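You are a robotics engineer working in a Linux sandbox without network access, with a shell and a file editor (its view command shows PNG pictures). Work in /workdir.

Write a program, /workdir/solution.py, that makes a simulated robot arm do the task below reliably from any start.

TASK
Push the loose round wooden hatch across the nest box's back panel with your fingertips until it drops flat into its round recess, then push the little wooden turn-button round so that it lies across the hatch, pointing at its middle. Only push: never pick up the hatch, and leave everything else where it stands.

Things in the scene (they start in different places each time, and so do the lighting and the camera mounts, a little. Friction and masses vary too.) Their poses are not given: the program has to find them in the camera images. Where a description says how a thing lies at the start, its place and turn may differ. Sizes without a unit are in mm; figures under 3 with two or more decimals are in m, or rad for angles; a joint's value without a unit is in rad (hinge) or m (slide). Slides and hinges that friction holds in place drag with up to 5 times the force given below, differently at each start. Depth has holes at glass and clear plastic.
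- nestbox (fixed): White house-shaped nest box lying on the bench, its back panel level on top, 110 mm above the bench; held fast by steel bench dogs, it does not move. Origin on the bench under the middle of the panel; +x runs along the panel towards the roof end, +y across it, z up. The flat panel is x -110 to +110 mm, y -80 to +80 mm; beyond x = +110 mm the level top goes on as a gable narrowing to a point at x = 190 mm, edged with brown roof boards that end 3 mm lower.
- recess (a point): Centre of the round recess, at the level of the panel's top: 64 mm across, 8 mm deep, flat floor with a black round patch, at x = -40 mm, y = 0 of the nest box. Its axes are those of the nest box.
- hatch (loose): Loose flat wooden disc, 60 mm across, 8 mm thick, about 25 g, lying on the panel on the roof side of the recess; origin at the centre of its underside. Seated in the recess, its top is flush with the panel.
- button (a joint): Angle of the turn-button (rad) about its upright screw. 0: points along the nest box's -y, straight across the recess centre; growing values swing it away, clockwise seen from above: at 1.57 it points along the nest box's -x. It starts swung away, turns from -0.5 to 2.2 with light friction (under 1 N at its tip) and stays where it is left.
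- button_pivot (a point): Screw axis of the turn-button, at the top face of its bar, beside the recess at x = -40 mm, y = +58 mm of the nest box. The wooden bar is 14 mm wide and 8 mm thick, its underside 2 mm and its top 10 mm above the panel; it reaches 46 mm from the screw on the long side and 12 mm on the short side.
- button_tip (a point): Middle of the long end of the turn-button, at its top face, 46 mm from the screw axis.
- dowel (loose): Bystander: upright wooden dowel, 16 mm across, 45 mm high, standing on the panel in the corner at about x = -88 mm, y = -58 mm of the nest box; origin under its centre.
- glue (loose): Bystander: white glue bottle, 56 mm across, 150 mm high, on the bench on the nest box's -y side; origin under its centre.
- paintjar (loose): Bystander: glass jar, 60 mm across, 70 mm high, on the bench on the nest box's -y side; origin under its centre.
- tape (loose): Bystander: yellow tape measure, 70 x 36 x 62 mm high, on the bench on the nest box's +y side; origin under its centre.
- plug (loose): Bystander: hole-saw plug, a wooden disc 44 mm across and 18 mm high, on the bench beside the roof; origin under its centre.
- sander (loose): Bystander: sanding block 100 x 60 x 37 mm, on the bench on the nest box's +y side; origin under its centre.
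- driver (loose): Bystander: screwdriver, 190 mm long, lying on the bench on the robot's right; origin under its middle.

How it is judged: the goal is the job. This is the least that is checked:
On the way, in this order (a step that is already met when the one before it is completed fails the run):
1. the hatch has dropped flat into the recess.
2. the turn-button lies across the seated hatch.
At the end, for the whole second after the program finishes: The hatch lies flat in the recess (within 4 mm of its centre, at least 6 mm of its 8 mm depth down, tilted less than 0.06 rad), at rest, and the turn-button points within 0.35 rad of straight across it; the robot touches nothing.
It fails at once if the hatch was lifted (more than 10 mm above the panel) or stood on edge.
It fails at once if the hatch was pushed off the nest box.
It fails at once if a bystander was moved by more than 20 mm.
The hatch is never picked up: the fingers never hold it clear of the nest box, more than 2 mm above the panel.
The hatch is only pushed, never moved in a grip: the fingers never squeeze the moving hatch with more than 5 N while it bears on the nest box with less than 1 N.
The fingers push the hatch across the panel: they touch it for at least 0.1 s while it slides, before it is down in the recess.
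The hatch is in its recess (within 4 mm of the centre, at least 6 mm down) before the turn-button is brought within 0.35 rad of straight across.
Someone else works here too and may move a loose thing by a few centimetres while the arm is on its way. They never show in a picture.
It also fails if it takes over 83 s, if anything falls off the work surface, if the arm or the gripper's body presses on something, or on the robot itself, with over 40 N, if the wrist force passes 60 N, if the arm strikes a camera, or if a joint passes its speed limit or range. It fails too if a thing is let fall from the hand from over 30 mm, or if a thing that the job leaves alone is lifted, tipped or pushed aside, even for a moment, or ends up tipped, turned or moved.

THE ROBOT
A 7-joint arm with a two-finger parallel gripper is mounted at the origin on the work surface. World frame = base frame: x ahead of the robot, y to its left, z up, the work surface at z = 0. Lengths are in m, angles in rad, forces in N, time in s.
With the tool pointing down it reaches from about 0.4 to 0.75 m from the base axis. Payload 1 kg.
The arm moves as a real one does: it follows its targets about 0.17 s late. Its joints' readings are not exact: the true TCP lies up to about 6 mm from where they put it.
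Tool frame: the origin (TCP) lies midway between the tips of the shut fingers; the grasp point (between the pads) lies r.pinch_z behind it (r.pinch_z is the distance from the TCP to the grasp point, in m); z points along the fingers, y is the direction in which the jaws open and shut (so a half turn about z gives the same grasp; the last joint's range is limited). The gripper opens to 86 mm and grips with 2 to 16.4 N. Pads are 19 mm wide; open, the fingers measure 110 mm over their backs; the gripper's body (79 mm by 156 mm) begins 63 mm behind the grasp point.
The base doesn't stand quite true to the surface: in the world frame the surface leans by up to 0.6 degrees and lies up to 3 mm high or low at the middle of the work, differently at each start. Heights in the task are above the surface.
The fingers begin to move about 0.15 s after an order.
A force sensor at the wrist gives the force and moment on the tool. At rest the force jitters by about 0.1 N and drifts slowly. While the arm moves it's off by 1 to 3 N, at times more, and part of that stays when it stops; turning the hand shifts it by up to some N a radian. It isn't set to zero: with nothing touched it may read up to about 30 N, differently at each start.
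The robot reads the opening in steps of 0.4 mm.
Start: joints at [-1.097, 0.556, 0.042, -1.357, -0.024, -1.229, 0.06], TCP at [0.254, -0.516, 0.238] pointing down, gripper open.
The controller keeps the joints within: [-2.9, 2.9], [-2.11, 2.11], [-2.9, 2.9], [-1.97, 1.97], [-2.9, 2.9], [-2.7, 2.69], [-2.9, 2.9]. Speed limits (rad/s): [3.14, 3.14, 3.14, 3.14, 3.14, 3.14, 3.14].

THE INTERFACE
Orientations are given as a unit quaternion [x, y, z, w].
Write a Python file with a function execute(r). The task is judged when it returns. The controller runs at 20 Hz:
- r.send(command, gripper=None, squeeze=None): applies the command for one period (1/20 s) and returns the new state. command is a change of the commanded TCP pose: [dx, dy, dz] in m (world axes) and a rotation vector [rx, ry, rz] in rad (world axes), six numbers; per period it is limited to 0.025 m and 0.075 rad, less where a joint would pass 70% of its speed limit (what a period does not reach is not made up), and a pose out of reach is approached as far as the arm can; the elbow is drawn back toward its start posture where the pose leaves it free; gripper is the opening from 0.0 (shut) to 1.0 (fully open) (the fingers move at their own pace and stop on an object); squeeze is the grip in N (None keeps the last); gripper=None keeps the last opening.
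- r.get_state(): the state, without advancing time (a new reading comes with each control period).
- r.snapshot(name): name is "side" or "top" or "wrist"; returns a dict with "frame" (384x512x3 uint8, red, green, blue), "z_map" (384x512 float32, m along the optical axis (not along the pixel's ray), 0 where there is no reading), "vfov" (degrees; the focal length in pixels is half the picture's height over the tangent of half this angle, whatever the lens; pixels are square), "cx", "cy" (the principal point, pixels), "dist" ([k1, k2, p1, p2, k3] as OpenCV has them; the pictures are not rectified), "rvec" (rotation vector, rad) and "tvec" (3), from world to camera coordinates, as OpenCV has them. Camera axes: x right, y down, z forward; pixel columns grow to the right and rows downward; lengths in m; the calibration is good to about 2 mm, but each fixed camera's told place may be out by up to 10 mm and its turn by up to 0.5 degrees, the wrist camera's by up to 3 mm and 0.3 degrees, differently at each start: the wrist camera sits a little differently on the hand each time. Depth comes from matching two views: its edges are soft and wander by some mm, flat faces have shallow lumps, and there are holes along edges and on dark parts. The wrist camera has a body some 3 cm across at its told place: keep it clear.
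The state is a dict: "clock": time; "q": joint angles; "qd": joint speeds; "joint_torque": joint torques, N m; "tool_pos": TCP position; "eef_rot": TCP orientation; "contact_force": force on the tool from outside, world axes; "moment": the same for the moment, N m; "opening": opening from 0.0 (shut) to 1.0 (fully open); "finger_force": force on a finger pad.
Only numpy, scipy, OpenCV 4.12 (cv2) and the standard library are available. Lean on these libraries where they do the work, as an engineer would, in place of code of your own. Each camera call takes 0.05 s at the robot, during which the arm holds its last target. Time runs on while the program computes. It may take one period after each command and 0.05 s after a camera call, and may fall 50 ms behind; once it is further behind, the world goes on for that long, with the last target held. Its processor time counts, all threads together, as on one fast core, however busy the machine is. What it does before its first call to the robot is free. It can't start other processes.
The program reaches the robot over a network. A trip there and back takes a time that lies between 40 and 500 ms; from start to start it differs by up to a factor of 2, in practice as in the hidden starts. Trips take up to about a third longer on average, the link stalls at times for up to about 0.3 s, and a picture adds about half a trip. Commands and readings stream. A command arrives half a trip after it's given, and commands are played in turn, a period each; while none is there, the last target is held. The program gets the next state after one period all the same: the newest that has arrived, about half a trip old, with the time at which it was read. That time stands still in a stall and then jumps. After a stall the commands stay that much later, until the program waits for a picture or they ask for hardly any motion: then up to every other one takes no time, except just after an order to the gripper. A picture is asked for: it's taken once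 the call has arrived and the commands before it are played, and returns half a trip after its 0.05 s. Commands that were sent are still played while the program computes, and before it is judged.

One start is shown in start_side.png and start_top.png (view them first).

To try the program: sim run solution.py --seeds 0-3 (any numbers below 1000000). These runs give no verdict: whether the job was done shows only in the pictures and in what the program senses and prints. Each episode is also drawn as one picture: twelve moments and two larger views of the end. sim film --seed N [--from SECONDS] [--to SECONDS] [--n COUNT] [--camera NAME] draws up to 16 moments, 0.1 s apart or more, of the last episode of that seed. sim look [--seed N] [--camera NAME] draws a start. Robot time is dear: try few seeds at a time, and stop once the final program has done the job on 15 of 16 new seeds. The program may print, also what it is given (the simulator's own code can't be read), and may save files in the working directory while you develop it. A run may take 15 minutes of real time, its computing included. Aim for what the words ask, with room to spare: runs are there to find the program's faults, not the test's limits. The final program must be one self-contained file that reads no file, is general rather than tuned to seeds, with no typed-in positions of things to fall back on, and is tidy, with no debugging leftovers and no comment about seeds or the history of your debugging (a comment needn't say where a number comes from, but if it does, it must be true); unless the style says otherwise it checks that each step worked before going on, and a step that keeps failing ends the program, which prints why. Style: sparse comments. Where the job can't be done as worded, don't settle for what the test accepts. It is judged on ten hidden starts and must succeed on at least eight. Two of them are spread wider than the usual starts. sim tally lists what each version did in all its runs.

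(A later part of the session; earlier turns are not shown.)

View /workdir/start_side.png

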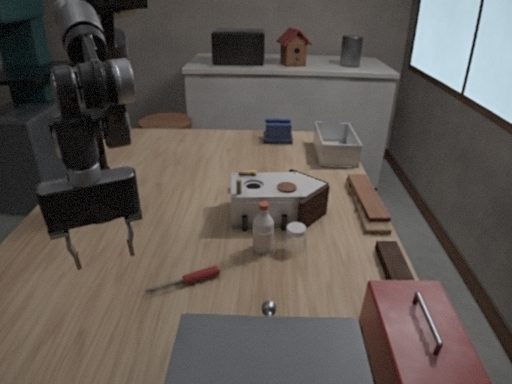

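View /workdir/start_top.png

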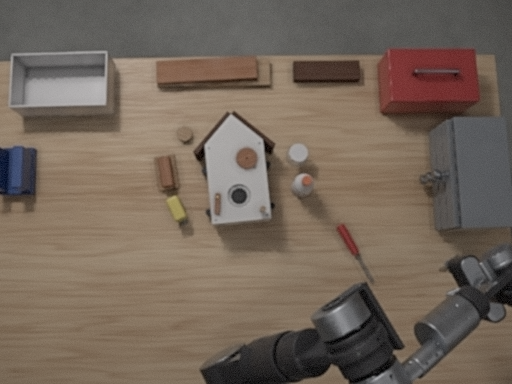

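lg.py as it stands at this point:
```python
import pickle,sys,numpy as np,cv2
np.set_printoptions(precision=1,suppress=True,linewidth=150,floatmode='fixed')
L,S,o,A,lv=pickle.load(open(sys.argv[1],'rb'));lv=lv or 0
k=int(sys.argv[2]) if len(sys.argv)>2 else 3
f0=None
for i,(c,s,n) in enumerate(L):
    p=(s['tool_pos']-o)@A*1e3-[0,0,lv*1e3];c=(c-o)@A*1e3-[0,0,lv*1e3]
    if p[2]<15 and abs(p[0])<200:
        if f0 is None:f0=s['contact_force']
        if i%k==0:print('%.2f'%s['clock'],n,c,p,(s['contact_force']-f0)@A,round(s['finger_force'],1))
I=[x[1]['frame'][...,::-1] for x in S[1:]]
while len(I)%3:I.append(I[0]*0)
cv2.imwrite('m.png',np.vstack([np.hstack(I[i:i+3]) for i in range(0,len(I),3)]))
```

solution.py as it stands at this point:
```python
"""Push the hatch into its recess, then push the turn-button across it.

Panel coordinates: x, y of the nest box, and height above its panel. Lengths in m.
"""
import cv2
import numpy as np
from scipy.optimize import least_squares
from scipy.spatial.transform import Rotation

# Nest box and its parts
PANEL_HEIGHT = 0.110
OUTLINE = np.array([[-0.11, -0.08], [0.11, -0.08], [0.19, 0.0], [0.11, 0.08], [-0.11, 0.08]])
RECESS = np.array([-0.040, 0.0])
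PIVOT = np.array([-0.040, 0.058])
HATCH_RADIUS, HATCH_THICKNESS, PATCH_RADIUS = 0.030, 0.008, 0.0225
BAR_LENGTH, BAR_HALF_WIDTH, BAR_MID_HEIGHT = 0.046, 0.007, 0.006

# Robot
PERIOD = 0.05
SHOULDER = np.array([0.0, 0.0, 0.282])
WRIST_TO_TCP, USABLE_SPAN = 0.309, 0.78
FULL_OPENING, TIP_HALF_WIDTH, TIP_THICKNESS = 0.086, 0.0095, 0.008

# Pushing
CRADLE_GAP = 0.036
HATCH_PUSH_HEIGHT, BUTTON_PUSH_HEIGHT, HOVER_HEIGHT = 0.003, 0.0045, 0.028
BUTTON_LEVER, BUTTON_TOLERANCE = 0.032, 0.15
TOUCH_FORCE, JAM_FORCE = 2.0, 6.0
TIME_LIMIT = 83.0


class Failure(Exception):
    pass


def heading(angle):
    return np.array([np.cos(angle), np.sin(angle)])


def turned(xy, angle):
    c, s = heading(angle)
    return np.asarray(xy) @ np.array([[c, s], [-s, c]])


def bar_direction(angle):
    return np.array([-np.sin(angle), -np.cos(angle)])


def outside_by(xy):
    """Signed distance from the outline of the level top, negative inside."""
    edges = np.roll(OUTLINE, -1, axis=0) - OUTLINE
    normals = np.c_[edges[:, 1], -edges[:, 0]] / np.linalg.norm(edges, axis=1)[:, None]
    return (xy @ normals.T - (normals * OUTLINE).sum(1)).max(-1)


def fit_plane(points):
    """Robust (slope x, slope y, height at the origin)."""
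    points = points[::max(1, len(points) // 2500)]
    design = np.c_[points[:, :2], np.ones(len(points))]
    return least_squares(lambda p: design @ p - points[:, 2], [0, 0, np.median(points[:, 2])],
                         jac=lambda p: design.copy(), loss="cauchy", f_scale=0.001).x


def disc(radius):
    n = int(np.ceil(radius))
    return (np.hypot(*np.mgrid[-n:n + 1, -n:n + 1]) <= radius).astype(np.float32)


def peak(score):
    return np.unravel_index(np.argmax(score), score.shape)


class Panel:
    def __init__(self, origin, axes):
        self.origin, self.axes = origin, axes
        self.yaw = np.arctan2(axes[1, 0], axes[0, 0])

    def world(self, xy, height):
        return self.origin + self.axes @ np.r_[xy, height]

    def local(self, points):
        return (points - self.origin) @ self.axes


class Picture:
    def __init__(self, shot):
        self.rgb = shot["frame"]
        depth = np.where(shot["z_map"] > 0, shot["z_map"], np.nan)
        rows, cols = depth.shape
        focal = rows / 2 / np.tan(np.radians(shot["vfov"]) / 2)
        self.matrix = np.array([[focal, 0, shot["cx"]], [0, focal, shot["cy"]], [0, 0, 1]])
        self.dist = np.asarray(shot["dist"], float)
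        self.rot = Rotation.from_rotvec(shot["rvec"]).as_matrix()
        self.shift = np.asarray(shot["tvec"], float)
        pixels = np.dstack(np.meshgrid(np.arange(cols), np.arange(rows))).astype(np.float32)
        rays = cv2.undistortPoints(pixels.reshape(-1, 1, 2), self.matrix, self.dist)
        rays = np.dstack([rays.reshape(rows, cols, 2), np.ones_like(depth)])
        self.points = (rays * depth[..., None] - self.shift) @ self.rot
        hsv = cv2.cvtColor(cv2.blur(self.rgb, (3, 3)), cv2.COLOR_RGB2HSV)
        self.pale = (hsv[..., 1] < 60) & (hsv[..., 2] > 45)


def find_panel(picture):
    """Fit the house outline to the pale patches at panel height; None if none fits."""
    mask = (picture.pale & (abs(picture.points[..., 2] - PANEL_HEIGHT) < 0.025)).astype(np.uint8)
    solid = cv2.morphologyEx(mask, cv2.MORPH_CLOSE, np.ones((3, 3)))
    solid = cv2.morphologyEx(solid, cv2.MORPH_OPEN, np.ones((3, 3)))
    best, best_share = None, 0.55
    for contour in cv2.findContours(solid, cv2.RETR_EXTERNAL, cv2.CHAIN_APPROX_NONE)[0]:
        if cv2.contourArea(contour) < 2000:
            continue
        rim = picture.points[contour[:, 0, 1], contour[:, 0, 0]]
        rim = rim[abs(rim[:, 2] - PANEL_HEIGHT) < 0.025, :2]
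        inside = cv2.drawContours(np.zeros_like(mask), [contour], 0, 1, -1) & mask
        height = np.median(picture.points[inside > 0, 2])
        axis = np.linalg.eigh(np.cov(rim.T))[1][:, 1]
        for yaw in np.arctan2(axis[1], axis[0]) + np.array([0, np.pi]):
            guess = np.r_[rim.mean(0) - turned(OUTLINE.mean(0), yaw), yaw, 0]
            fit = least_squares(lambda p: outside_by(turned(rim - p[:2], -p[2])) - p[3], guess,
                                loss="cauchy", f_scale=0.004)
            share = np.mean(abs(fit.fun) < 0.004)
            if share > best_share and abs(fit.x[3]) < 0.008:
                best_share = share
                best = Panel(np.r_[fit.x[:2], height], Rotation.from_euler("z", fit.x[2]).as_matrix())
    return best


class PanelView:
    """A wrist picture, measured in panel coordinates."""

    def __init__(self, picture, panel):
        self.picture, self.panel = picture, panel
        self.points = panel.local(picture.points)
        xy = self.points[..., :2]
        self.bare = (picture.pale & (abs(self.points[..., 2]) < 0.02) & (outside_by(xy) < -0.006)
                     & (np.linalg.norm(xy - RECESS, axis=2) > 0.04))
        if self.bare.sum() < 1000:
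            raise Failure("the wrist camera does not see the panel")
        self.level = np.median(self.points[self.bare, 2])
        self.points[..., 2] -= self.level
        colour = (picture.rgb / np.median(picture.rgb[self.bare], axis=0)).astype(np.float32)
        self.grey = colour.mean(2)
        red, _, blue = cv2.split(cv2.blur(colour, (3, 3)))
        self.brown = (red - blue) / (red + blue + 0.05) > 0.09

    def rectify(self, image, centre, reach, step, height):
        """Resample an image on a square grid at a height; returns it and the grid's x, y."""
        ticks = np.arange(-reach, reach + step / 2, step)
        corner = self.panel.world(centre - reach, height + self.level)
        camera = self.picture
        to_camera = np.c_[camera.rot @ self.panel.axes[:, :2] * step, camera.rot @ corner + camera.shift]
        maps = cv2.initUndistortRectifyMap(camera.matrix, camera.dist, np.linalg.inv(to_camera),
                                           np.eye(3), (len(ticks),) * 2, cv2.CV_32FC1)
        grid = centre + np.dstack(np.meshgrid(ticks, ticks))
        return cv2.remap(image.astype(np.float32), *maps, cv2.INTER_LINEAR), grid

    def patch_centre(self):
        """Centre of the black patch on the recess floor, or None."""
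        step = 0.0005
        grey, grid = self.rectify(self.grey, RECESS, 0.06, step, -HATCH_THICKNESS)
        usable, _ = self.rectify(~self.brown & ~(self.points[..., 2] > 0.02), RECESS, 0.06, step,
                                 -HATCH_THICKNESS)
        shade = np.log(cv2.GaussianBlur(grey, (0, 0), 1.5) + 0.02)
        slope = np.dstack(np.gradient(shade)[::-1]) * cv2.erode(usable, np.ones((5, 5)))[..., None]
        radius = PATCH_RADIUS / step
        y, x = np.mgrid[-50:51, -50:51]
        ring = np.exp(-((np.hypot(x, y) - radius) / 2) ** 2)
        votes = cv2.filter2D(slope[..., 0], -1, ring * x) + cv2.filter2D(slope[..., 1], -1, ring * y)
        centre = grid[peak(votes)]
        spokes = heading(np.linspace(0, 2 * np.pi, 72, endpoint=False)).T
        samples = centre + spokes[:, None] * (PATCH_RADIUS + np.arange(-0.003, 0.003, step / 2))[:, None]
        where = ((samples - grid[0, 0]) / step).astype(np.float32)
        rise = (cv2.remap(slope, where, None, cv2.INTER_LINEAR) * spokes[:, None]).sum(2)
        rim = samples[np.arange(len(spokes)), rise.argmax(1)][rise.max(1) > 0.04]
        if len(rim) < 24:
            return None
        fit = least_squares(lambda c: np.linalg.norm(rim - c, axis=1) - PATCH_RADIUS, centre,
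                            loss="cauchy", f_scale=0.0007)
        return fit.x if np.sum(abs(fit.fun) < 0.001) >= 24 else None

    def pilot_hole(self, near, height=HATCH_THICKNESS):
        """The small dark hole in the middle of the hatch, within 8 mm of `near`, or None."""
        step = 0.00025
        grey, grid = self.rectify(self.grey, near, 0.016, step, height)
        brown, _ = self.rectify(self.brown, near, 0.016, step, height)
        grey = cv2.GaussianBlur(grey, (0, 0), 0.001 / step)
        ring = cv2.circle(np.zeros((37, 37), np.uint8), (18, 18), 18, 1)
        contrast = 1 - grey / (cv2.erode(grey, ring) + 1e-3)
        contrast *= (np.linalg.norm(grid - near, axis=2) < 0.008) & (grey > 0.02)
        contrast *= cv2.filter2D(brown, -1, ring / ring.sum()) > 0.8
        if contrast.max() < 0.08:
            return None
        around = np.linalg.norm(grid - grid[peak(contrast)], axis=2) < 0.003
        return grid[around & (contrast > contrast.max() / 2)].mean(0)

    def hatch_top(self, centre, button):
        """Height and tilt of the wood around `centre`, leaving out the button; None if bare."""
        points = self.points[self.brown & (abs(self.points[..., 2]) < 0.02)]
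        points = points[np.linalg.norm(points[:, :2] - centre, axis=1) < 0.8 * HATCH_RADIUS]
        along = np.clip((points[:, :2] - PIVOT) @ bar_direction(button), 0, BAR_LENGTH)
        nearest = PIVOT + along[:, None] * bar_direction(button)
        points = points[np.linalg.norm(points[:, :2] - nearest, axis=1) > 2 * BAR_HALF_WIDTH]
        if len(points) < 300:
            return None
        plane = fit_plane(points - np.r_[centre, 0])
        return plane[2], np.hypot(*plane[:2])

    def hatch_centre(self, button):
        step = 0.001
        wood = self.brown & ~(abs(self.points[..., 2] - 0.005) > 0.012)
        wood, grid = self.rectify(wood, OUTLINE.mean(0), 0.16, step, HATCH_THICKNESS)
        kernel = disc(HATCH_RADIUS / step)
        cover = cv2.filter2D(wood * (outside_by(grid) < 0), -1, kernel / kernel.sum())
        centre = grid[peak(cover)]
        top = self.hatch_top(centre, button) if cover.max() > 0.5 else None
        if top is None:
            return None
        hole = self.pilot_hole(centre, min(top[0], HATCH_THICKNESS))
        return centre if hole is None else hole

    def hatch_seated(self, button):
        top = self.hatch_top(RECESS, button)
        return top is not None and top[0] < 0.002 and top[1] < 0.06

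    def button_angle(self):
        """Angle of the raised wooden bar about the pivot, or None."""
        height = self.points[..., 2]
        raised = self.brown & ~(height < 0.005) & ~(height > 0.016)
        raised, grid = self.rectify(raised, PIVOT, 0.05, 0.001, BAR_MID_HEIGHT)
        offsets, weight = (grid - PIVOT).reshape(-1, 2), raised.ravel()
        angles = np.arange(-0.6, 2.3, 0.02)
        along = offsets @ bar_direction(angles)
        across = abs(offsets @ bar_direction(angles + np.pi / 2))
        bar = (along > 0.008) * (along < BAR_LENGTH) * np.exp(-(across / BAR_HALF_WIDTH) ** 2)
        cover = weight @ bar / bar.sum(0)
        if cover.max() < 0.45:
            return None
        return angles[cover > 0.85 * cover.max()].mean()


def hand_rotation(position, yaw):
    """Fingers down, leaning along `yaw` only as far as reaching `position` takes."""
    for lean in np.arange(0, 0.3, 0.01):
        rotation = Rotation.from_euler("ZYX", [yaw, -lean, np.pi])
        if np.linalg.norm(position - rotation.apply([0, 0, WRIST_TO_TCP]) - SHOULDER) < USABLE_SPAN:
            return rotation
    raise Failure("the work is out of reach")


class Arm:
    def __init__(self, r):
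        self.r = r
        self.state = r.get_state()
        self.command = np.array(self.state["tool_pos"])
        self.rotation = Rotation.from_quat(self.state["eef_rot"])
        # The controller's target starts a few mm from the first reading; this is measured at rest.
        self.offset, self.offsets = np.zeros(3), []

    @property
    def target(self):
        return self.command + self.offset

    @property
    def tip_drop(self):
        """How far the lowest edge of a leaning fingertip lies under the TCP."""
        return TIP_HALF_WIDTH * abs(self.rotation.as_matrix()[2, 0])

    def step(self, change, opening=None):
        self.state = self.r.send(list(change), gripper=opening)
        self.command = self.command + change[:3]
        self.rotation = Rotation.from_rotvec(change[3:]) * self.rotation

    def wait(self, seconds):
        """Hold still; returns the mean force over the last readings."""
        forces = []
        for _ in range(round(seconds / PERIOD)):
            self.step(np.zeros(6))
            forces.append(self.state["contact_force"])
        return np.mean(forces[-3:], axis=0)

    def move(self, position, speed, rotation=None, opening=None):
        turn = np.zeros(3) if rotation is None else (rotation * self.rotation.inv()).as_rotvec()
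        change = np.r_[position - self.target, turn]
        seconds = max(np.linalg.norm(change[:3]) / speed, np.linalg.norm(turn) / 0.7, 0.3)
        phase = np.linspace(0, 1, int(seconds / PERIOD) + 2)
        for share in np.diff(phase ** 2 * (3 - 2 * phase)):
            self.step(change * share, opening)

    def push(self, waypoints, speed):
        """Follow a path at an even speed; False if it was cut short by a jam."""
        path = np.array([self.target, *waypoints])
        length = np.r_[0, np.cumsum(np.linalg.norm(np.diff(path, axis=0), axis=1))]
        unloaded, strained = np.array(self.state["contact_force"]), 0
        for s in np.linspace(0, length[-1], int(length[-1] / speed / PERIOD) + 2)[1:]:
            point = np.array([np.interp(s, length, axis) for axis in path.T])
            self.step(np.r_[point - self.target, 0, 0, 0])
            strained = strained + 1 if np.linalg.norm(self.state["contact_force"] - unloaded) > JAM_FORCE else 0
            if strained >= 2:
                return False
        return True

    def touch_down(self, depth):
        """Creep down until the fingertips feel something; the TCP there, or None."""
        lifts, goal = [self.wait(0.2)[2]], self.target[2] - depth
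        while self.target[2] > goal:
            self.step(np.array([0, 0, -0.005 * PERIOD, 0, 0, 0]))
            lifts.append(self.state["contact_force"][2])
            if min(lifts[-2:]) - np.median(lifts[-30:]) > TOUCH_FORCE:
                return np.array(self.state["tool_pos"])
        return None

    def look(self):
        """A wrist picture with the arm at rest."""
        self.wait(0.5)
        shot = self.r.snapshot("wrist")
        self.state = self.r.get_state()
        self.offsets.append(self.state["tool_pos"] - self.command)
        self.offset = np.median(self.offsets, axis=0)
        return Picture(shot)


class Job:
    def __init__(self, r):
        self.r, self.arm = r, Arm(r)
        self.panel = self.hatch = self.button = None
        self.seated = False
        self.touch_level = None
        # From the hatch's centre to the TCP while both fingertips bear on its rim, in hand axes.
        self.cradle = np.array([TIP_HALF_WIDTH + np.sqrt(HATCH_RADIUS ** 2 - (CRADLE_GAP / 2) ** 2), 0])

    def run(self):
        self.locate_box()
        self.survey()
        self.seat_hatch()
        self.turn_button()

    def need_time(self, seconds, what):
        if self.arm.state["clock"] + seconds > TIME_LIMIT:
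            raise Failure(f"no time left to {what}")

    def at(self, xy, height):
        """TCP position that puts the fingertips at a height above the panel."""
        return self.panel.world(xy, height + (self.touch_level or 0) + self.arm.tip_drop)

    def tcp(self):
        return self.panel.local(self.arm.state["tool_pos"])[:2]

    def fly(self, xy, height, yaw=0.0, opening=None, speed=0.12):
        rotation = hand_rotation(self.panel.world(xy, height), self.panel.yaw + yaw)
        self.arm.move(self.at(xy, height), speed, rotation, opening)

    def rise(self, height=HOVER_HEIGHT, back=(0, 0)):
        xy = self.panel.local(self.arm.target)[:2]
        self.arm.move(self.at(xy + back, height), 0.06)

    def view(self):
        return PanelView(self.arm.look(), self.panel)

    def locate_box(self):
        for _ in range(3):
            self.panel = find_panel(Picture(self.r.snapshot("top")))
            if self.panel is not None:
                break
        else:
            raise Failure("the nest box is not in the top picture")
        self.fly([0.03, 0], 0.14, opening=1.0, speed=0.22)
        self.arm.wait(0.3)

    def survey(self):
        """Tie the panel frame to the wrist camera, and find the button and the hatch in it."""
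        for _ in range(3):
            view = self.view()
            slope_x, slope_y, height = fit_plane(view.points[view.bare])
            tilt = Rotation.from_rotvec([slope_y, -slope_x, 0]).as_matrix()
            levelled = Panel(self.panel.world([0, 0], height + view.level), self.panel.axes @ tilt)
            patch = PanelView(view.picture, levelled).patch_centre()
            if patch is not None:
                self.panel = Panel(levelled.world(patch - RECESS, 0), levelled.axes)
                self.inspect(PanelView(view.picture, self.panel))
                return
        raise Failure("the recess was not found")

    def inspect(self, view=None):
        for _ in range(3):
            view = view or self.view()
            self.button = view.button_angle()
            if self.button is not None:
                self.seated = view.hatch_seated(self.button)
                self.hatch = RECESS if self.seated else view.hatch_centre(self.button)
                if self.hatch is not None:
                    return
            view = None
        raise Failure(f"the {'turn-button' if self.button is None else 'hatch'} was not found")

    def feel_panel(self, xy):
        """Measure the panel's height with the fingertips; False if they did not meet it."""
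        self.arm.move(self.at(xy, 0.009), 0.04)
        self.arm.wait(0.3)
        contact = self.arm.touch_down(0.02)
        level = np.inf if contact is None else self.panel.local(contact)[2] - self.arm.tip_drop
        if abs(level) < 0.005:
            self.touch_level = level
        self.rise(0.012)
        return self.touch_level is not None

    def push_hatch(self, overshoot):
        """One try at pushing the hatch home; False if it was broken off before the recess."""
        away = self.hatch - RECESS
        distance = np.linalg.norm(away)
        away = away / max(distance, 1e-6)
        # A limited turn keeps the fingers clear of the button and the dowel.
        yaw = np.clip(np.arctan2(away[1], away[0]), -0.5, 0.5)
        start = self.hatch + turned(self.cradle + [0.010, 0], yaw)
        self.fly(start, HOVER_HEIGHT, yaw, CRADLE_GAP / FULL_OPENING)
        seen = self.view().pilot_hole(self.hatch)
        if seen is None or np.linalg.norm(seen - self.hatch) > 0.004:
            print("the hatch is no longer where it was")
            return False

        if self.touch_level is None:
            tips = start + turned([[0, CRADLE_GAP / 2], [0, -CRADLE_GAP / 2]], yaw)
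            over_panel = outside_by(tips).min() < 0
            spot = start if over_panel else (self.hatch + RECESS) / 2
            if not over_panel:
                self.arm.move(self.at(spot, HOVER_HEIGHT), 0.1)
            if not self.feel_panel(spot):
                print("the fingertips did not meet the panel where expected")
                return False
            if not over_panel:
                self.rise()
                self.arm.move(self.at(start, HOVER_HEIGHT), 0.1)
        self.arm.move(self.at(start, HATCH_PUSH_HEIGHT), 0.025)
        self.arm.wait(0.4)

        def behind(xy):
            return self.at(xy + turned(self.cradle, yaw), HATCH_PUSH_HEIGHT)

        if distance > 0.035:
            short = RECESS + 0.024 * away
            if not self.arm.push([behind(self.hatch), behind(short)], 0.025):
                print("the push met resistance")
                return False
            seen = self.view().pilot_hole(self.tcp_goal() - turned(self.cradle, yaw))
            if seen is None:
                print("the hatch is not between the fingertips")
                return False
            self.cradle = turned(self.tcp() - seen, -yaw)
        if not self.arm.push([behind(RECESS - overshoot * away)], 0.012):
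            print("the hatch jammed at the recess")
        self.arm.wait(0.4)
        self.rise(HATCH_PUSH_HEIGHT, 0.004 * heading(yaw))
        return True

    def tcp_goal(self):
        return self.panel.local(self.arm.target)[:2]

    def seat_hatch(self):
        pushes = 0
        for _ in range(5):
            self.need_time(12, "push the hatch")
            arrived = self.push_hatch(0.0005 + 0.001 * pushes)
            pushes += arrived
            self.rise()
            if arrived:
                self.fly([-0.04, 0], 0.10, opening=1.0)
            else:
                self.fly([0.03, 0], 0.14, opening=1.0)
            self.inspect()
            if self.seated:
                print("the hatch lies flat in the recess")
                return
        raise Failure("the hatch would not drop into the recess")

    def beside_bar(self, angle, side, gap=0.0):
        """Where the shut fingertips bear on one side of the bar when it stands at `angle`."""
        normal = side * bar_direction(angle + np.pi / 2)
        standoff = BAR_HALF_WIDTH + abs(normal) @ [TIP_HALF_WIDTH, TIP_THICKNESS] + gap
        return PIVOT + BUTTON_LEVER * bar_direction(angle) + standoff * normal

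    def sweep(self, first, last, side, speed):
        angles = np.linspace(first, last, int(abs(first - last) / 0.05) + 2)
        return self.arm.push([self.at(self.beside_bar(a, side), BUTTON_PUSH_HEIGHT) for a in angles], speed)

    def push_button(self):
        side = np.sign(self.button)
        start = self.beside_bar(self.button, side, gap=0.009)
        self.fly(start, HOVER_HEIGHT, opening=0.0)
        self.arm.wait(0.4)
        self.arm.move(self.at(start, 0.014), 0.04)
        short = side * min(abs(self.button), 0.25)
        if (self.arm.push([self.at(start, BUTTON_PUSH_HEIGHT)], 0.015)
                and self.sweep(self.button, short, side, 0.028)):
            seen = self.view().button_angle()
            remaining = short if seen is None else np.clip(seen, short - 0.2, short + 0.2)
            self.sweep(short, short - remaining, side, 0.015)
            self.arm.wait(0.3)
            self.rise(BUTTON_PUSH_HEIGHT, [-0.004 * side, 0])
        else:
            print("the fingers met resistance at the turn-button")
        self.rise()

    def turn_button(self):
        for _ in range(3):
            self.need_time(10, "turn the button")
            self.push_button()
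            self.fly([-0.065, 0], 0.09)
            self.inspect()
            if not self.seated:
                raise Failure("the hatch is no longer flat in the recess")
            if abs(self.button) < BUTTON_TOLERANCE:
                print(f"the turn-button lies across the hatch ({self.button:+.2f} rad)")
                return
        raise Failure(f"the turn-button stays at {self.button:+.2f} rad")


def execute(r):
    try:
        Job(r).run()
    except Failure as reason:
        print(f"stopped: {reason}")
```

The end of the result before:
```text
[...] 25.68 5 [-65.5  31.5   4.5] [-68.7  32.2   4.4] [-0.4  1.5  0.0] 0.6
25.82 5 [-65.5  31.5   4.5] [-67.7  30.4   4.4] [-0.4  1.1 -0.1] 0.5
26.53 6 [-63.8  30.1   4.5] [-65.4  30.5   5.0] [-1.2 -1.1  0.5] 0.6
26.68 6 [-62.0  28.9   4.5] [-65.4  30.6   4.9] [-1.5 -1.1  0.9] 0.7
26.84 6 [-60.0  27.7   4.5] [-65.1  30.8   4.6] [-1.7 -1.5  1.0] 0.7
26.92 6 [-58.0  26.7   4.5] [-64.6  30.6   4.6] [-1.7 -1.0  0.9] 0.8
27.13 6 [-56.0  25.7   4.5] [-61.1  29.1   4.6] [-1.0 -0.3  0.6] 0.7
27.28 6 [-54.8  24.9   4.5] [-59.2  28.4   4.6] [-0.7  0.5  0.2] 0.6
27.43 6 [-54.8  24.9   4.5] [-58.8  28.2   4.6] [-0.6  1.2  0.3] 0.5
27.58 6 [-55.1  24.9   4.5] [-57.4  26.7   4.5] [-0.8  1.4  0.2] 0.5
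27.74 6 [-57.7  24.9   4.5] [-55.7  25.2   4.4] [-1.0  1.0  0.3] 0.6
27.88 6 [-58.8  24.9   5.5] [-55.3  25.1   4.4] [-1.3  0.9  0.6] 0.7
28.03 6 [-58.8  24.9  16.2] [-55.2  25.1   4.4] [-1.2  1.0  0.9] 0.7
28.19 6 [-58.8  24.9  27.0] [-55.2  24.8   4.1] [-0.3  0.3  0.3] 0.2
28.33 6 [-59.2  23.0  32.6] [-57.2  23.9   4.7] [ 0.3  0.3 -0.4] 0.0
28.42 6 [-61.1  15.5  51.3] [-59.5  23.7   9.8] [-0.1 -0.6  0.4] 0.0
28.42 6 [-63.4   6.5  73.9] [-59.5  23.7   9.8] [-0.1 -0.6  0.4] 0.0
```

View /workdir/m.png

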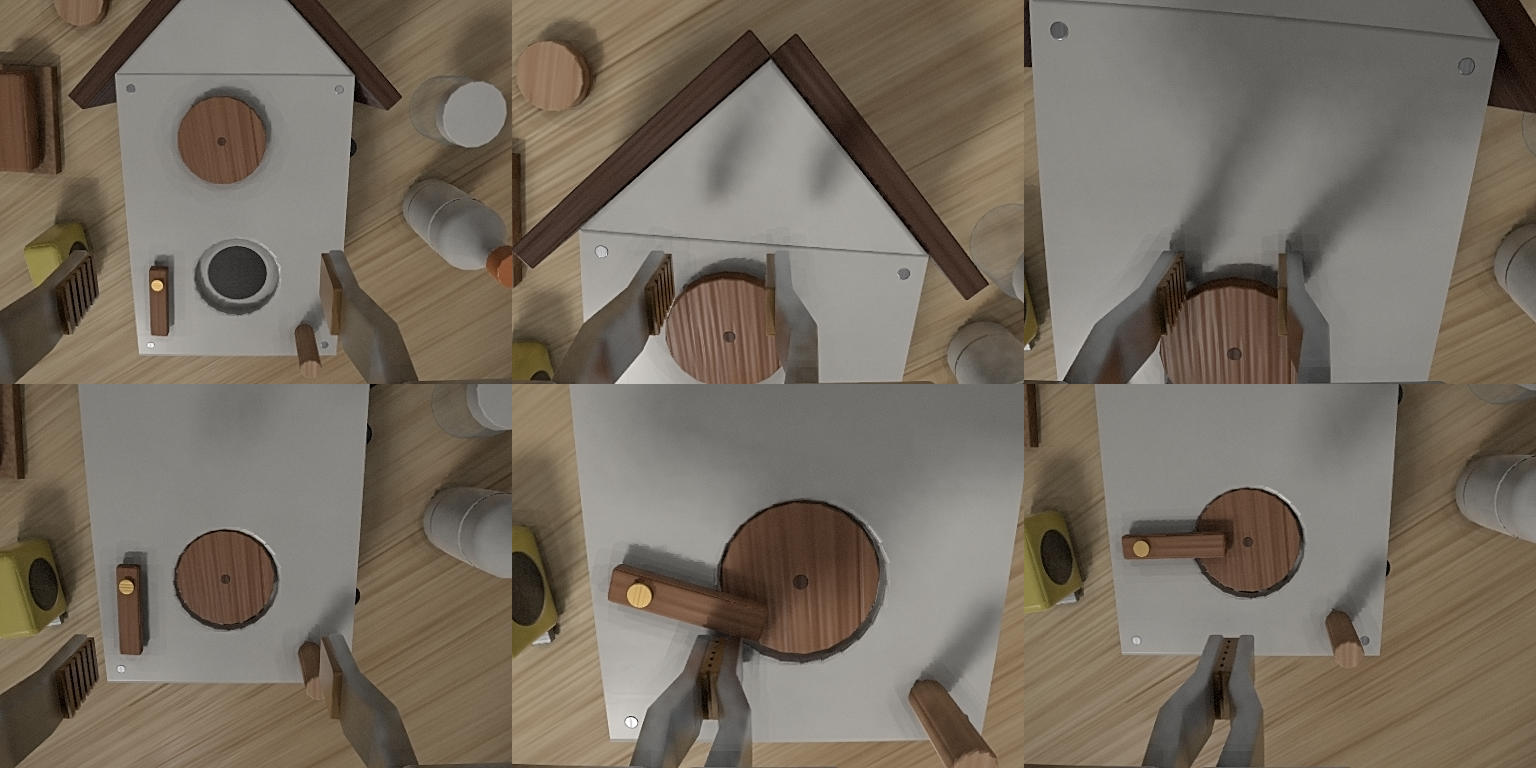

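```bash
cd /workdir; python3 - <<'E'
s=open('solution.py').read()
def rep(a,b):
    global s
    assert s.count(a)==1,a
    s=s.replace(a,b)
rep('''        """Follow a path at an even speed; False if it was cut short by a jam."""''','''        """Follow a path, starting gently; False if it was cut short by a jam."""''')
rep('''        for s in np.linspace(0, length[-1], int(length[-1] / speed / PERIOD) + 2)[1:]:
            point = np.array([np.interp(s, length, axis) for axis in path.T])
''','''        covered = pace = 0.0
        while covered < length[-1]:
            pace = min(pace + PUSH_ACCELERATION * PERIOD, speed)
            covered += pace * PERIOD
            point = np.array([np.interp(covered, length, axis) for axis in path.T])
''')
rep("0.003, 0.0045, 0.028","0.0035, 0.0055, 0.028")
rep("BUTTON_LEVER, BUTTON_TOLERANCE = 0.032, 0.15","BUTTON_LEVER, BUTTON_TOLERANCE = 0.031, 0.15\nPUSH_ACCELERATION = 0.015")
rep('''        self.rise(0.012)
''','''        self.rise(0.015, speed=0.1)
        self.arm.wait(0.5)
''')
rep('''back=(0, 0)):
        xy = self.panel.local(self.arm.target)[:2]
        self.arm.move(self.at(xy + back, height), 0.06)''','''back=(0, 0), speed=0.06):
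        self.arm.move(self.at(self.tcp_goal() + back, height), speed)''')
rep('''    def tcp_goal(self):
        return self.panel.local(self.arm.target)[:2]

''','')
rep('''    def fly(self''','''    def tcp_goal(self):
        return self.panel.local(self.arm.target)[:2]

    def fly(self''')
rep("self.arm.move(self.at(start, HATCH_PUSH_HEIGHT), 0.025)","self.arm.move(self.at(start, HATCH_PUSH_HEIGHT + 0.001), 0.015)")
rep("[0.010, 0]","[0.012, 0]")
rep("behind(short)], 0.025)","behind(short)], 0.022)")
rep('''        self.arm.move(self.at(start, 0.014), 0.04)
''','''        self.arm.move(self.at(start, 0.014), 0.03)
''')
rep("short, side, 0.028)","short, side, 0.02)")
open('solution.py','w').write(s)
E
cat >> wrap.txt <<'E'
        P=np.array([j.panel.local(s['tool_pos']) for _,s,_ in rec.L])*1e3; P[:,2]-=(j.touch_level or 0)*1e3
        N=np.array([n for _,_,n in rec.L]); F=np.array([s['finger_force'] for _,s,_ in rec.L])
        print('per stage minz/maxpad', [(int(n),float(P[N==n,2].min().round(1)),float(F[N==n].max().round(1))) for n in np.unique(N)[1:]])
E
cat solution.py wrap.txt > dev.py; sim run dev.py --seeds 3; sim run dev.py --seeds 8;  sim run dev.py --seeds 17-18
```

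```text
seed 3: ran (34.44 s, 0.57 s of it while the program computed)
  peaks (forces smoothed over 0.04 s; joint_speed as a share of its limit): {'wrist_N': 8.53, 'joint_speed': 0.16}
  printed:
    the hatch lies flat in the recess
    the turn-button lies across the hatch (-0.06 rad)
    4.1 patch_centre [-41.17   4.02] | 4.1 button_angle 1.52 | 4.1 hatch_top nan | 4.1 hatch_top [8.   4.32] | 4.1 pilot_hole [34.75 -4.23] | 6.1 pilot_hole [34.67 -4.48] | 16.6 pilot_hole [-14.21  -1.24] | 22.0 button_angle 1.51 | 22.0 hatch_top [-0.04  0.52] | 29.2 button_angle 0.27 | 33.0 button_angle -0.06 | 33.0 hatch_top [-0.04  1.66]
    level -0.002443533972173757 cradle [31.58624052 -0.38971587] box [ 0.637 -0.162  0.112] 0.1
    d/r_179922022016.pkl
    per stage minz/maxpad [(2, 31.6, 0.0), (3, -0.1, 4.1), (4, 3.1, 0.1), (5, 4.3, 1.9), (6, 4.3, 1.5)]
seed 3 drawn, picture: /workdir/pics/film_4_3.png
1 run
seed 8: ran (37.75 s, 0.56 s of it while the program computed)
  peaks (forces smoothed over 0.04 s; joint_speed as a share of its limit): {'wrist_N': 7.55, 'joint_speed': 0.16}
  printed:
    the hatch lies flat in the recess
    the turn-button lies across the hatch (-0.06 rad)
    5.0 patch_centre [-40.38   3.7 ] | 5.0 button_angle 1.61 | 5.0 hatch_top nan | 5.0 hatch_top [8.03 5.73] | 5.0 pilot_hole [92.31 16.7 ] | 7.2 pilot_hole [90.77 16.91] | 20.1 pilot_hole [-16.47   3.87] | 25.3 button_angle 1.61 | 25.3 hatch_top [-0.28  2.62] | 32.6 button_angle 0.31 | 36.4 button_angle -0.06 | 36.4 hatch_top [-0.29  2.56]
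    level -0.0013649614342999433 cradle [33.52924913 -1.22329909] box [0.622 0.07  0.111] 0.34
    d/r_179922024110.pkl
    per stage minz/maxpad [(2, 28.2, 0.0), (3, -0.0, 3.7), (4, 3.1, 0.1), (5, 3.8, 1.7), (6, 4.4, 1.3)]
seed 8 drawn, picture: /workdir/pics/film_5_8.png
1 run
seed 17: ran (34.17 s, 0.53 s of it while the program computed)
  peaks (forces smoothed over 0.04 s; joint_speed as a share of its limit): {'wrist_N': 10.21, 'joint_speed': 0.16}
  printed:
    the hatch lies flat in the recess
    the turn-button lies across the hatch (-0.10 rad)
    3.9 patch_centre [-26.24  -8.74] | 4.0 button_angle 1.63 | 4.0 hatch_top nan | 4.0 hatch_top [7.85 3.38] | 4.0 pilot_hole [24.85 14.89] | 5.9 pilot_hole [23.75 17.68] | 16.0 pilot_hole [-13.62   6.96] | 21.5 button_angle 1.63 | 21.5 hatch_top [-0.27  0.84] | 29.0 button_angle 0.23 | 32.8 button_angle -0.1 | 32.8 hatch_top [-0.26  1.02]
    level -0.0023837010828849925 cradle [30.19904998 -0.96831058] box [ 0.516 -0.123  0.113] -0.16
    d/r_179922025944.pkl
    per stage minz/maxpad [(2, 31.2, 0.0), (3, -0.1, 5.0), (4, 3.0, 0.1), (5, 3.6, 0.7), (6, 4.6, 0.6)]
seed 18: ran (37.16 s, 0.54 s of it while the program computed)
  peaks (forces smoothed over 0.04 s; joint_speed as a share of its limit): {'wrist_N': 9.03, 'joint_speed': 0.18}
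  printed:
    the hatch lies flat in the recess
    the turn-button lies across the hatch (-0.03 rad)
    4.0 patch_centre [-41.    -6.45] | 4.1 button_angle 1.86 | 4.1 hatch_top nan | 4.1 hatch_top [7.9  4.58] | 4.1 pilot_hole [ 85.31 -10.35] | 6.2 pilot_hole [ 85.61 -10.11] | 18.9 pilot_hole [-15.34   0.13] | 24.2 button_angle 1.84 | 24.2 hatch_top [-0.28  4.34] | 32.0 button_angle 0.31 | 35.8 button_angle -0.03 | 35.8 hatch_top [-0.31  2.21]
    level -0.003648338846806231 cradle [32.46379913 -1.00022585] box [ 0.475 -0.066  0.116] -0.49
    d/r_179922026091.pkl
    per stage minz/maxpad [(2, 32.2, 0.0), (3, -0.1, 4.4), (4, 2.9, 0.0), (5, 3.3, 1.0), (6, 5.3, 0.9)]
seed 17 drawn, picture: /workdir/pics/film_7_17.png
seed 18 drawn, picture: /workdir/pics/film_7_18.png
2 run
```

```bash
cd /workdir; python3 lg.py d/r_179922025944.pkl 4 | awk 'NR>12 && NR<55'; cat > en.py <<'E'
import pickle,sys,numpy as np,cv2
I=[pickle.load(open(f,'rb'))[1][-1][1]['frame'][40:330,50:400,::-1] for f in sys.argv[1:]]
while len(I)%4:I.append(I[0]*0)
cv2.imwrite('m2.png',np.vstack([np.hstack(I[i:i+4]) for i in range(0,len(I),4)]))
E
python3 en.py $(ls d/r_*|tail -4)
```

View /workdir/m.png

View /workdir/m2.png

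```text
9.24 3 [69.1 25.0 -0.1] [69.1 24.9  2.0] [0.5 0.1 0.5] 0.0
9.43 3 [69.1 25.0 -1.1] [69.1 25.0  1.0] [ 0.3 -0.3  0.7] 0.0
9.63 3 [69.1 25.0 -2.1] [69.1 24.9  0.0] [ 0.0 -0.3  0.2] 0.0
9.84 3 [69.1 25.0 -3.1] [69.2 24.9  0.0] [-0.7 -0.1  4.6] 2.1
10.03 3 [69.1 25.0 10.3] [69.2 24.9 -0.1] [-2.2  0.2  8.5] 4.1
10.23 3 [69.1 25.0 15.0] [69.2 24.9 -0.1] [-2.7  0.2  9.6] 4.6
10.44 3 [69.1 25.0 15.0] [67.6 25.0  1.5] [-0.1 -0.6 -1.0] 0.0
10.63 3 [69.1 25.0 15.0] [69.3 24.9 12.1] [ 0.1 -0.4  0.2] 0.0
10.84 3 [69.1 25.0 13.2] [68.9 24.9 14.1] [ 0.4 -0.2  0.2] 0.0
11.04 3 [69.2 25.0  9.2] [69.0 24.9 14.7] [ 0.4 -0.3  0.2] 0.0
11.24 3 [69.2 25.1  5.6] [68.9 24.8 14.7] [ 0.1 -0.5  0.0] 0.0
11.43 3 [69.2 25.1  4.5] [71.5 24.9 14.7] [ 0.3 -0.8  0.4] 0.0
11.64 3 [69.2 25.1  4.5] [71.0 25.0  8.6] [-0.2 -1.2  0.1] 0.0
11.84 3 [69.2 25.1  4.5] [69.7 25.0  5.3] [ 0.8 -0.4  0.5] 0.0
12.04 3 [68.6 25.0  4.5] [69.4 25.0  4.8] [ 0.6 -0.6  0.8] 0.0
12.24 3 [67.6 24.7  4.4] [69.2 25.0  4.5] [ 0.4 -0.4  0.6] 0.0
12.43 3 [65.9 24.3  4.2] [68.6 24.9  4.2] [ 0.4 -0.3  0.4] 0.0
12.63 3 [63.6 23.8  4.0] [67.4 24.6  3.3] [ 0.5 -0.5  0.6] 0.0
12.84 3 [60.8 23.1  3.8] [65.4 24.3  1.8] [ 0.8 -0.1  0.4] 0.0
13.04 3 [57.4 22.4  3.5] [63.2 23.7  1.8] [ 0.8 -0.1  0.9] 0.0
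13.23 3 [53.3 21.4  3.5] [61.1 23.2  3.2] [ 0.5 -0.6  0.5] 0.0
13.43 3 [49.0 20.5  3.5] [58.0 22.4  3.4] [ 0.2 -0.5  0.0] 0.0
13.64 3 [44.8 19.5  3.5] [53.9 21.5  3.5] [ 0.2 -0.2  0.3] 0.0
13.84 3 [40.5 18.5  3.5] [49.7 20.5  3.5] [ 0.1 -0.2 -0.3] 0.0
14.04 3 [36.2 17.5  3.5] [45.4 19.5  3.5] [ 0.1 -0.4  0.2] 0.0
14.23 3 [31.9 16.5  3.5] [41.3 18.5  3.5] [ 0.2 -0.2  0.2] 0.0
14.43 3 [27.6 15.5  3.5] [37.0 17.6  3.5] [ 0.3 -0.1  0.3] 0.0
14.63 3 [23.3 14.5  3.5] [32.7 16.6  3.5] [ 0.9 -0.3  0.2] 0.0
14.79 3 [19.0 13.6  3.5] [29.3 15.8  3.5] [ 0.3  0.0 -0.2] 0.0
15.04 3 [16.0 12.9  3.5] [24.0 14.6  3.5] [ 0.6 -0.1  0.2] 0.0
15.23 3 [16.0 12.9  3.5] [21.4 14.0  3.5] [0.5 0.3 0.4] 0.0
15.43 3 [16.0 12.9  3.5] [17.4 13.0  3.5] [ 0.6 -0.3  0.4] 0.0
16.12 4 [15.8 12.8  3.5] [16.0 12.8  3.5] [ 0.5 -0.1  0.2] 0.0
16.32 4 [15.0 12.6  3.5] [16.0 12.8  3.5] [ 0.4 -0.3  0.4] 0.0
16.52 4 [13.6 12.2  3.5] [15.9 12.7  3.5] [ 0.5 -0.2  0.4] 0.0
16.73 4 [11.7 11.7  3.5] [14.7 12.5  3.1] [ 0.6 -0.1  0.3] 0.0
16.92 4 [ 9.4 11.1  3.5] [13.6 12.1  3.5] [ 0.7 -0.1  0.5] 0.0
17.12 4 [ 7.0 10.4  3.5] [11.7 11.6  3.5] [0.5 0.1 0.1] 0.0
17.32 4 [4.7 9.8 3.5] [ 9.4 11.0  3.5] [ 0.4 -0.2  0.1] 0.0
17.52 4 [2.4 9.2 3.5] [ 7.1 10.4  3.5] [0.6 0.2 0.3] 0.0
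17.73 4 [0.1 8.6 3.5] [4.8 9.8 3.5] [0.2 0.0 0.0] 0.0
17.93 4 [-2.2  8.0  3.5] [2.4 9.2 3.5] [0.1 0.1 0.3] 0.0
```

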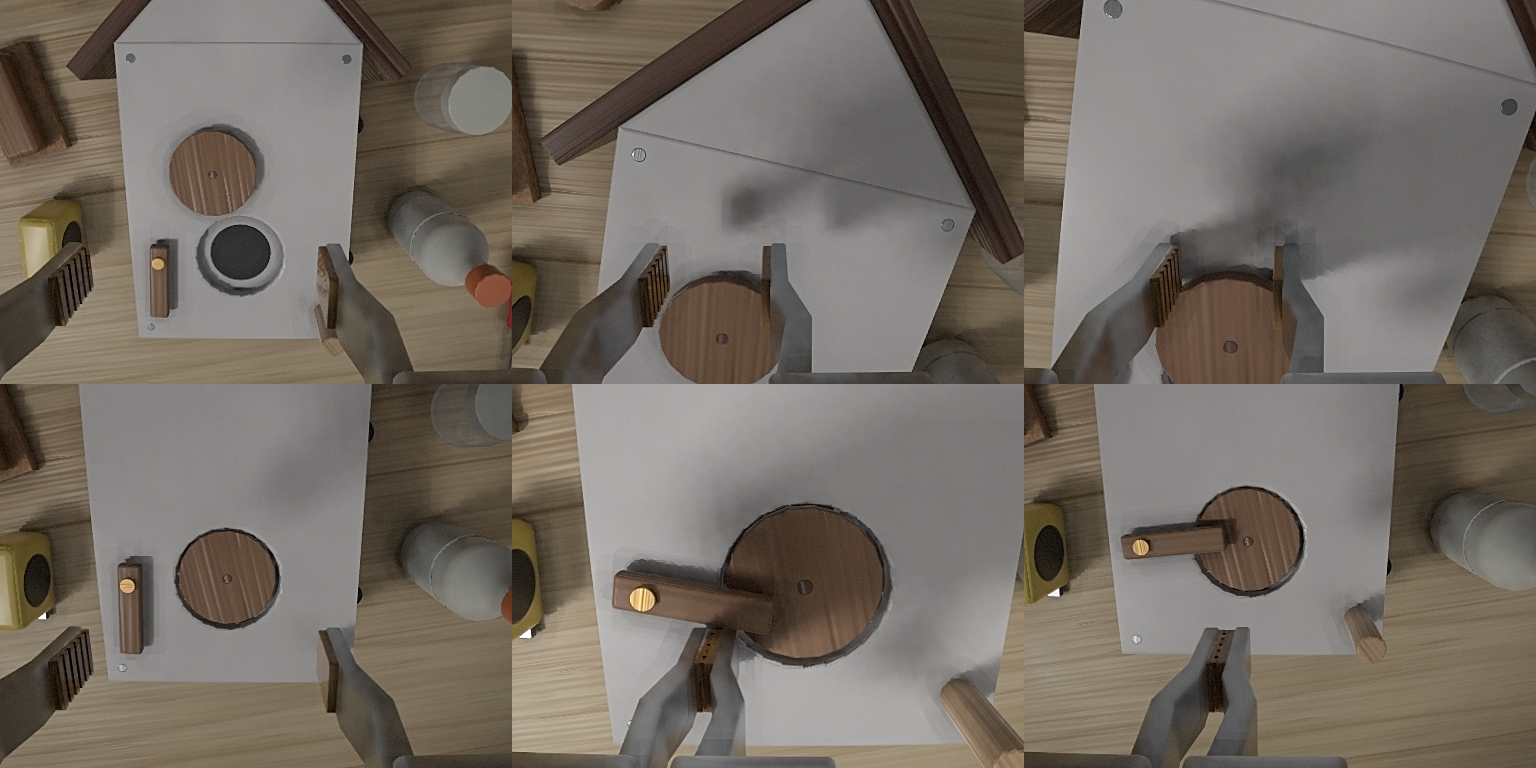

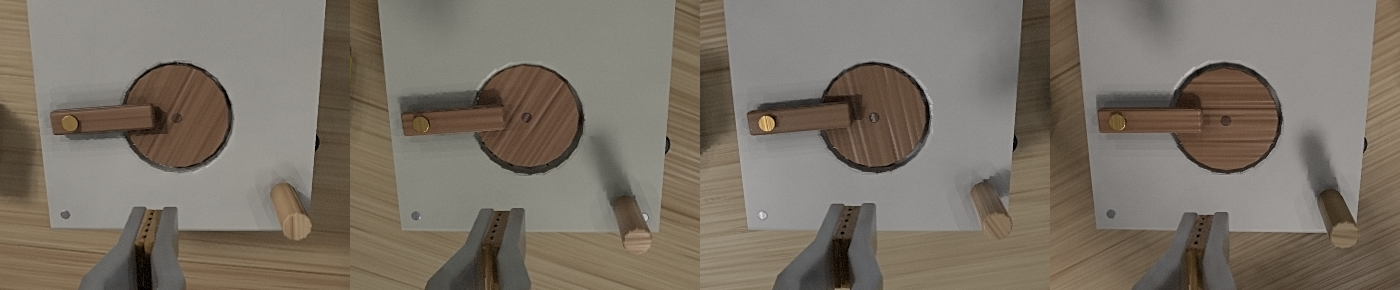

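```bash
cd /workdir; cp solution.py old.py; python3 - <<'E'
s=open('solution.py').read()
def rep(a,b):
    global s
    assert s.count(a)==1,a
    s=s.replace(a,b)
a=s.index("    def pilot_hole");b=s.index("    def hatch_top")
s=s[:a]+'''    def hatch_near(self, centre, top=HATCH_THICKNESS):
        """Centre of the hatch from the visible parts of its outline around `centre`, or None."""
        step, middle = 0.0005, (max(top - HATCH_THICKNESS, 0) + top) / 2
        layers = np.dstack([self.redness, self.points[..., 2] > 0.013, self.points[..., 2] > 0.004])
        layers, grid = self.rectify(layers, centre, 0.05, step, middle)
        spokes = heading(np.linspace(0, 2 * np.pi, 120, endpoint=False)).T
        # Seen at a slant, the outline is that of the upper face on one side and the lower on the other.
        sight = np.c_[centre + HATCH_RADIUS * spokes, np.full(len(spokes), middle)] - self.eye
        radii = HATCH_RADIUS + (top - middle) * abs((sight[:, :2] * spokes).sum(1) / sight[:, 2])
        for band in (0.007, 0.003):
            offsets = np.arange(-band - 0.002, band + 0.002, step / 2)
            samples = centre + spokes[:, None] * (radii[:, None] + offsets)[..., None]
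            redness, finger, raised = cv2.split(sample(layers, grid, samples))
            edge = 8 + (redness[:, 4:-12] - redness[:, 12:-4]).argmax(1)
            each = np.arange(len(spokes))
            clean = ((redness[each, edge - 8] > WOOD_REDNESS) & (redness[each, edge + 7] < WOOD_REDNESS)
                     & (finger[each, edge - 8] < 0.5) & (raised[each, edge + 7] < 0.5))
            centre = fit_circle(samples[each, edge][clean], radii[clean], centre, 14)
            if centre is None:
                return None
        return centre

'''+s[b:]
rep('''        where = ((samples - grid[0, 0]) / step).astype(np.float32)
        rise = (cv2.remap(slope, where, None, cv2.INTER_LINEAR) * spokes[:, None]).sum(2)
''','''        rise = (sample(slope, grid, samples) * spokes[:, None]).sum(2)
''')
a=s.index("        if len(rim) < 24:");b=s.index("    def hatch_near")
s=s[:a]+"        return fit_circle(rim, PATCH_RADIUS, centre, 24)\n\n"+s[b:]
rep('''def disc(radius):''','''def fit_circle(rim, radius, guess, support):
    """Robust centre for a known radius; None unless `support` points agree with it."""
    if len(rim) < support:
        return None
    fit = least_squares(lambda c: np.linalg.norm(rim - c, axis=1) - radius, guess,
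                        loss="cauchy", f_scale=0.0007)
    return fit.x if np.sum(abs(fit.fun) < 0.001) >= support else None


def sample(image, grid, xy):
    where = (xy - grid[0, 0]) / (grid[1, 1] - grid[0, 0])
    return cv2.remap(image, where.astype(np.float32), None, cv2.INTER_LINEAR)


def disc(radius):''')
rep('''        self.brown = (red - blue) / (red + blue + 0.05) > 0.09
''','''        self.redness = (red - blue) / (red + blue + 0.05)
        self.brown = self.redness > WOOD_REDNESS
''')
rep('''        self.points[..., 2] -= self.level
''','''        self.points[..., 2] -= self.level
        self.eye = panel.local(-picture.shift @ picture.rot) - [0, 0, self.level]
''')
rep("\n# Robot\n","WOOD_REDNESS = 0.09\n\n# Robot\n")
rep('''        hole = self.pilot_hole(centre, min(top[0], HATCH_THICKNESS))
        return centre if hole is None else hole''','''        refined = self.hatch_near(centre, np.clip(top[0], 0, HATCH_THICKNESS))
        return centre if refined is None else refined''')
rep('''        return angles[cover > 0.85 * cover.max()].mean()
''','''        return self.along_bar(angles[cover > 0.85 * cover.max()].mean())

    def along_bar(self, angle):
        """Refine the angle with a line through the bar's middle, where it shows against white."""
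        brown, grid = self.rectify(self.brown, PIVOT, 0.05, 0.0005, BAR_MID_HEIGHT)
        along, across = np.arange(-0.008, BAR_LENGTH - 0.004, 0.001), np.arange(-0.013, 0.0131, 0.0005)
        cuts = sample(brown, grid, PIVOT + along[:, None, None] * bar_direction(angle)
                      + across[:, None] * bar_direction(angle + np.pi / 2))
        whole = (cuts[:, [0, 1, -2, -1]].max(1) < 0.2) & (cuts.mean(1) > 0.45)
        if whole.sum() < 20:
            return angle
        middles = cuts[whole] @ across / cuts[whole].sum(1)
        return angle + np.clip(theilslopes(middles, along[whole])[0], -0.15, 0.15)
''')
rep("from scipy.spatial.transform import Rotation\n","from scipy.spatial.transform import Rotation\nfrom scipy.stats import theilslopes\n")

a=s.index("    def feel_panel");b=s.index("        self.arm.move(self.at(start, HATCH_PUSH_HEIGHT + 0.001)")
s=s[:a]+'''    def feel_panel(self, start, yaw):
        """Measure the panel's height with the fingertips; False if they did not meet it."""
        tips = start + turned([[0, CRADLE_GAP / 2], [0, -CRADLE_GAP / 2]], yaw)
        spot = start if outside_by(tips).min() < 0 else (self.hatch + RECESS) / 2
        self.arm.move(self.at(spot, HOVER_HEIGHT), 0.1)
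        self.arm.move(self.at(spot, 0.008), 0.04)
        self.arm.wait(0.3)
        contact = self.arm.touch_down(0.019)
        level = np.inf if contact is None else self.panel.local(contact)[2] - self.arm.tip_drop
        if abs(level) < 0.006:
            self.touch_level = level
        self.rise(0.016, speed=0.1)
        self.arm.move(self.at(start, 0.016), 0.1)
        return self.touch_level is not None

    def hatch_unmoved(self):
        seen = self.view().hatch_near(self.hatch)
        if seen is not None and np.linalg.norm(seen - self.hatch) < 0.005:
            return True
        print("the hatch is no longer where it was")
        return False

    def push_hatch(self, overshoot):
        """One try at pushing the hatch home; False if it was broken off before the recess."""
        away = self.hatch - RECESS
        distance = np.linalg.norm(away)
        away = away / max(distance, 1e-6)
        over_recess = distance < 0.035
        # A limited turn keeps the fingers clear of the button and the dowel.
        yaw = np.clip(np.arctan2(away[1], away[0]), -0.5, 0.5)
        start = self.hatch + turned(self.cradle + [0.012, 0], yaw)
        self.fly(start, HOVER_HEIGHT, yaw, CRADLE_GAP / FULL_OPENING)
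        if not (over_recess or self.hatch_unmoved()):
            return False
        if self.touch_level is None:
            if not self.feel_panel(start, yaw):
                print("the fingertips did not meet the panel where expected")
                return False
            if not (over_recess or self.hatch_unmoved()):
                return False
'''+s[b:]
rep("        if distance > 0.035:\n","        if not over_recess:\n")
rep("pilot_hole(self.tcp_goal()","hatch_near(self.tcp_goal()")
open('solution.py','w').write(s)
E
sed -i "s/'pilot_hole'/'hatch_near'/" wrap.txt
cat > off.py <<'E'
import pickle,sys,glob,numpy as np,solution as N,old as O
np.set_printoptions(precision=1,suppress=True,linewidth=150)
m=lambda x:None if x is None else np.array(x)*1e3
for f in sorted(glob.glob('d/r_*')):
    L,S,o,A,lv=pickle.load(open(f,'rb'));print(f)
    V=[(N.PanelView(N.Picture(x[1]),N.Panel(o,A)),O.PanelView(O.Picture(x[1]),O.Panel(o,A))) for x in S[1:]]
    h=V[0][0].hatch_centre(1.57);print(' survey',m(h),m(V[0][1].pilot_hole(h)))
    print(' hover',m(V[1][0].hatch_near(h)),m(V[1][1].pilot_hole(h)),'shifted',[m(V[1][0].hatch_near(h+d)) for d in ([.004,0],[0,.004],[0,-.004],[.02,0],[0,.02],[-.015,-.01])])
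    g=N.RECESS+.024*(h-N.RECESS)/np.linalg.norm(h-N.RECESS)
    print(' cradle',m(V[2][1].pilot_hole(g)),[m(V[2][0].hatch_near(g+d)) for d in ([0,0],[.004,0],[-.004,0],[0,.004],[0,-.004])])
    print(' button',[(round(float(V[i][0].button_angle()),2),round(float(V[i][1].button_angle()),2)) for i in (0,3,4,5)])
E
python3 off.py
```

```text
d/r_179922017409.pkl
 survey [66.   8.1] [65.5  8.4]
 hover [65.1  6.7] [65.1  7.7] shifted [array([65.2,  6.7]), array([65.2,  6.7]), array([65.1,  6.7]), None, array([65.7,  6.6]), array([66.1,  7.2])]
 cradle [-16.3   2.5] [array([-17. ,   1.9]), array([-16.9,   2. ]), array([-17.1,   1.8]), array([-16.9,   1.9]), array([-17.1,   1.8])]
 button [(1.62, 1.63), (1.62, 1.63), (0.29, 0.32), (-0.02, -0.03)]
d/r_179922022016.pkl
 survey [34.7 -4.8] [34.8 -4.2]
 hover [34.9 -5.3] [34.7 -4.5] shifted [array([34.9, -5.2]), array([35. , -5.3]), array([34.8, -5.2]), None, array([35.3, -5.5]), None]
 cradle [-14.2  -1.2] [array([-14.9,  -1.2]), array([-14.8,  -1.2]), array([-15. ,  -1.3]), array([-14.8,  -1.3]), array([-14.9,  -1.1])]
 button [(1.52, 1.52), (1.52, 1.51), (0.23, 0.27), (-0.06, -0.06)]
d/r_179922024110.pkl
 survey [92.9 17.3] [92.3 16.7]
 hover [91.3 17.2] [90.8 16.9] shifted [array([91.3, 17.3]), array([91.3, 17.3]), array([91.1, 17.3]), None, array([93.3, 18.2]), None]
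 cradle [-16.5   3.9] [array([-16.5,   3.8]), array([-16.4,   3.9]), array([-16.6,   3.7]), array([-16.4,   3.7]), array([-16.6,   3.8])]
 button [(1.6, 1.61), (1.61, 1.61), (0.27, 0.31), (-0.07, -0.06)]
d/r_179922025944.pkl
 survey [24.6 17.1] [24.9 14.9]
 hover [23.3 17.2] [23.8 17.7] shifted [array([23.3, 17.3]), array([23.5, 17.2]), array([23.3, 17.3]), None, array([24.2, 17.2]), array([22.7, 16.9])]
 cradle [-13.6   7. ] [array([-14.7,   6.1]), array([-14.6,   6.2]), array([-14.8,   6. ]), array([-14.6,   6.1]), array([-14.8,   6.1])]
 button [(1.63, 1.63), (1.64, 1.63), (0.18, 0.23), (-0.09, -0.1)]
d/r_179922026091.pkl
 survey [ 85.3 -10.2] [ 85.3 -10.3]
 hover [ 84.4 -11.6] [ 85.6 -10.1] shifted [array([ 84.7, -11.4]), array([ 86.2, -10.9]), array([ 84.3, -11.5]), None, None, None]
 cradle [-15.4   0.1] [array([-17.3,  -1.1]), array([-17.1,  -1. ]), array([-17.4,  -1.1]), array([-17.3,  -1.1]), array([-17.3,  -1. ])]
 button [(1.83, 1.86), (1.84, 1.84), (0.3, 0.31), (0.0, -0.03)]
```

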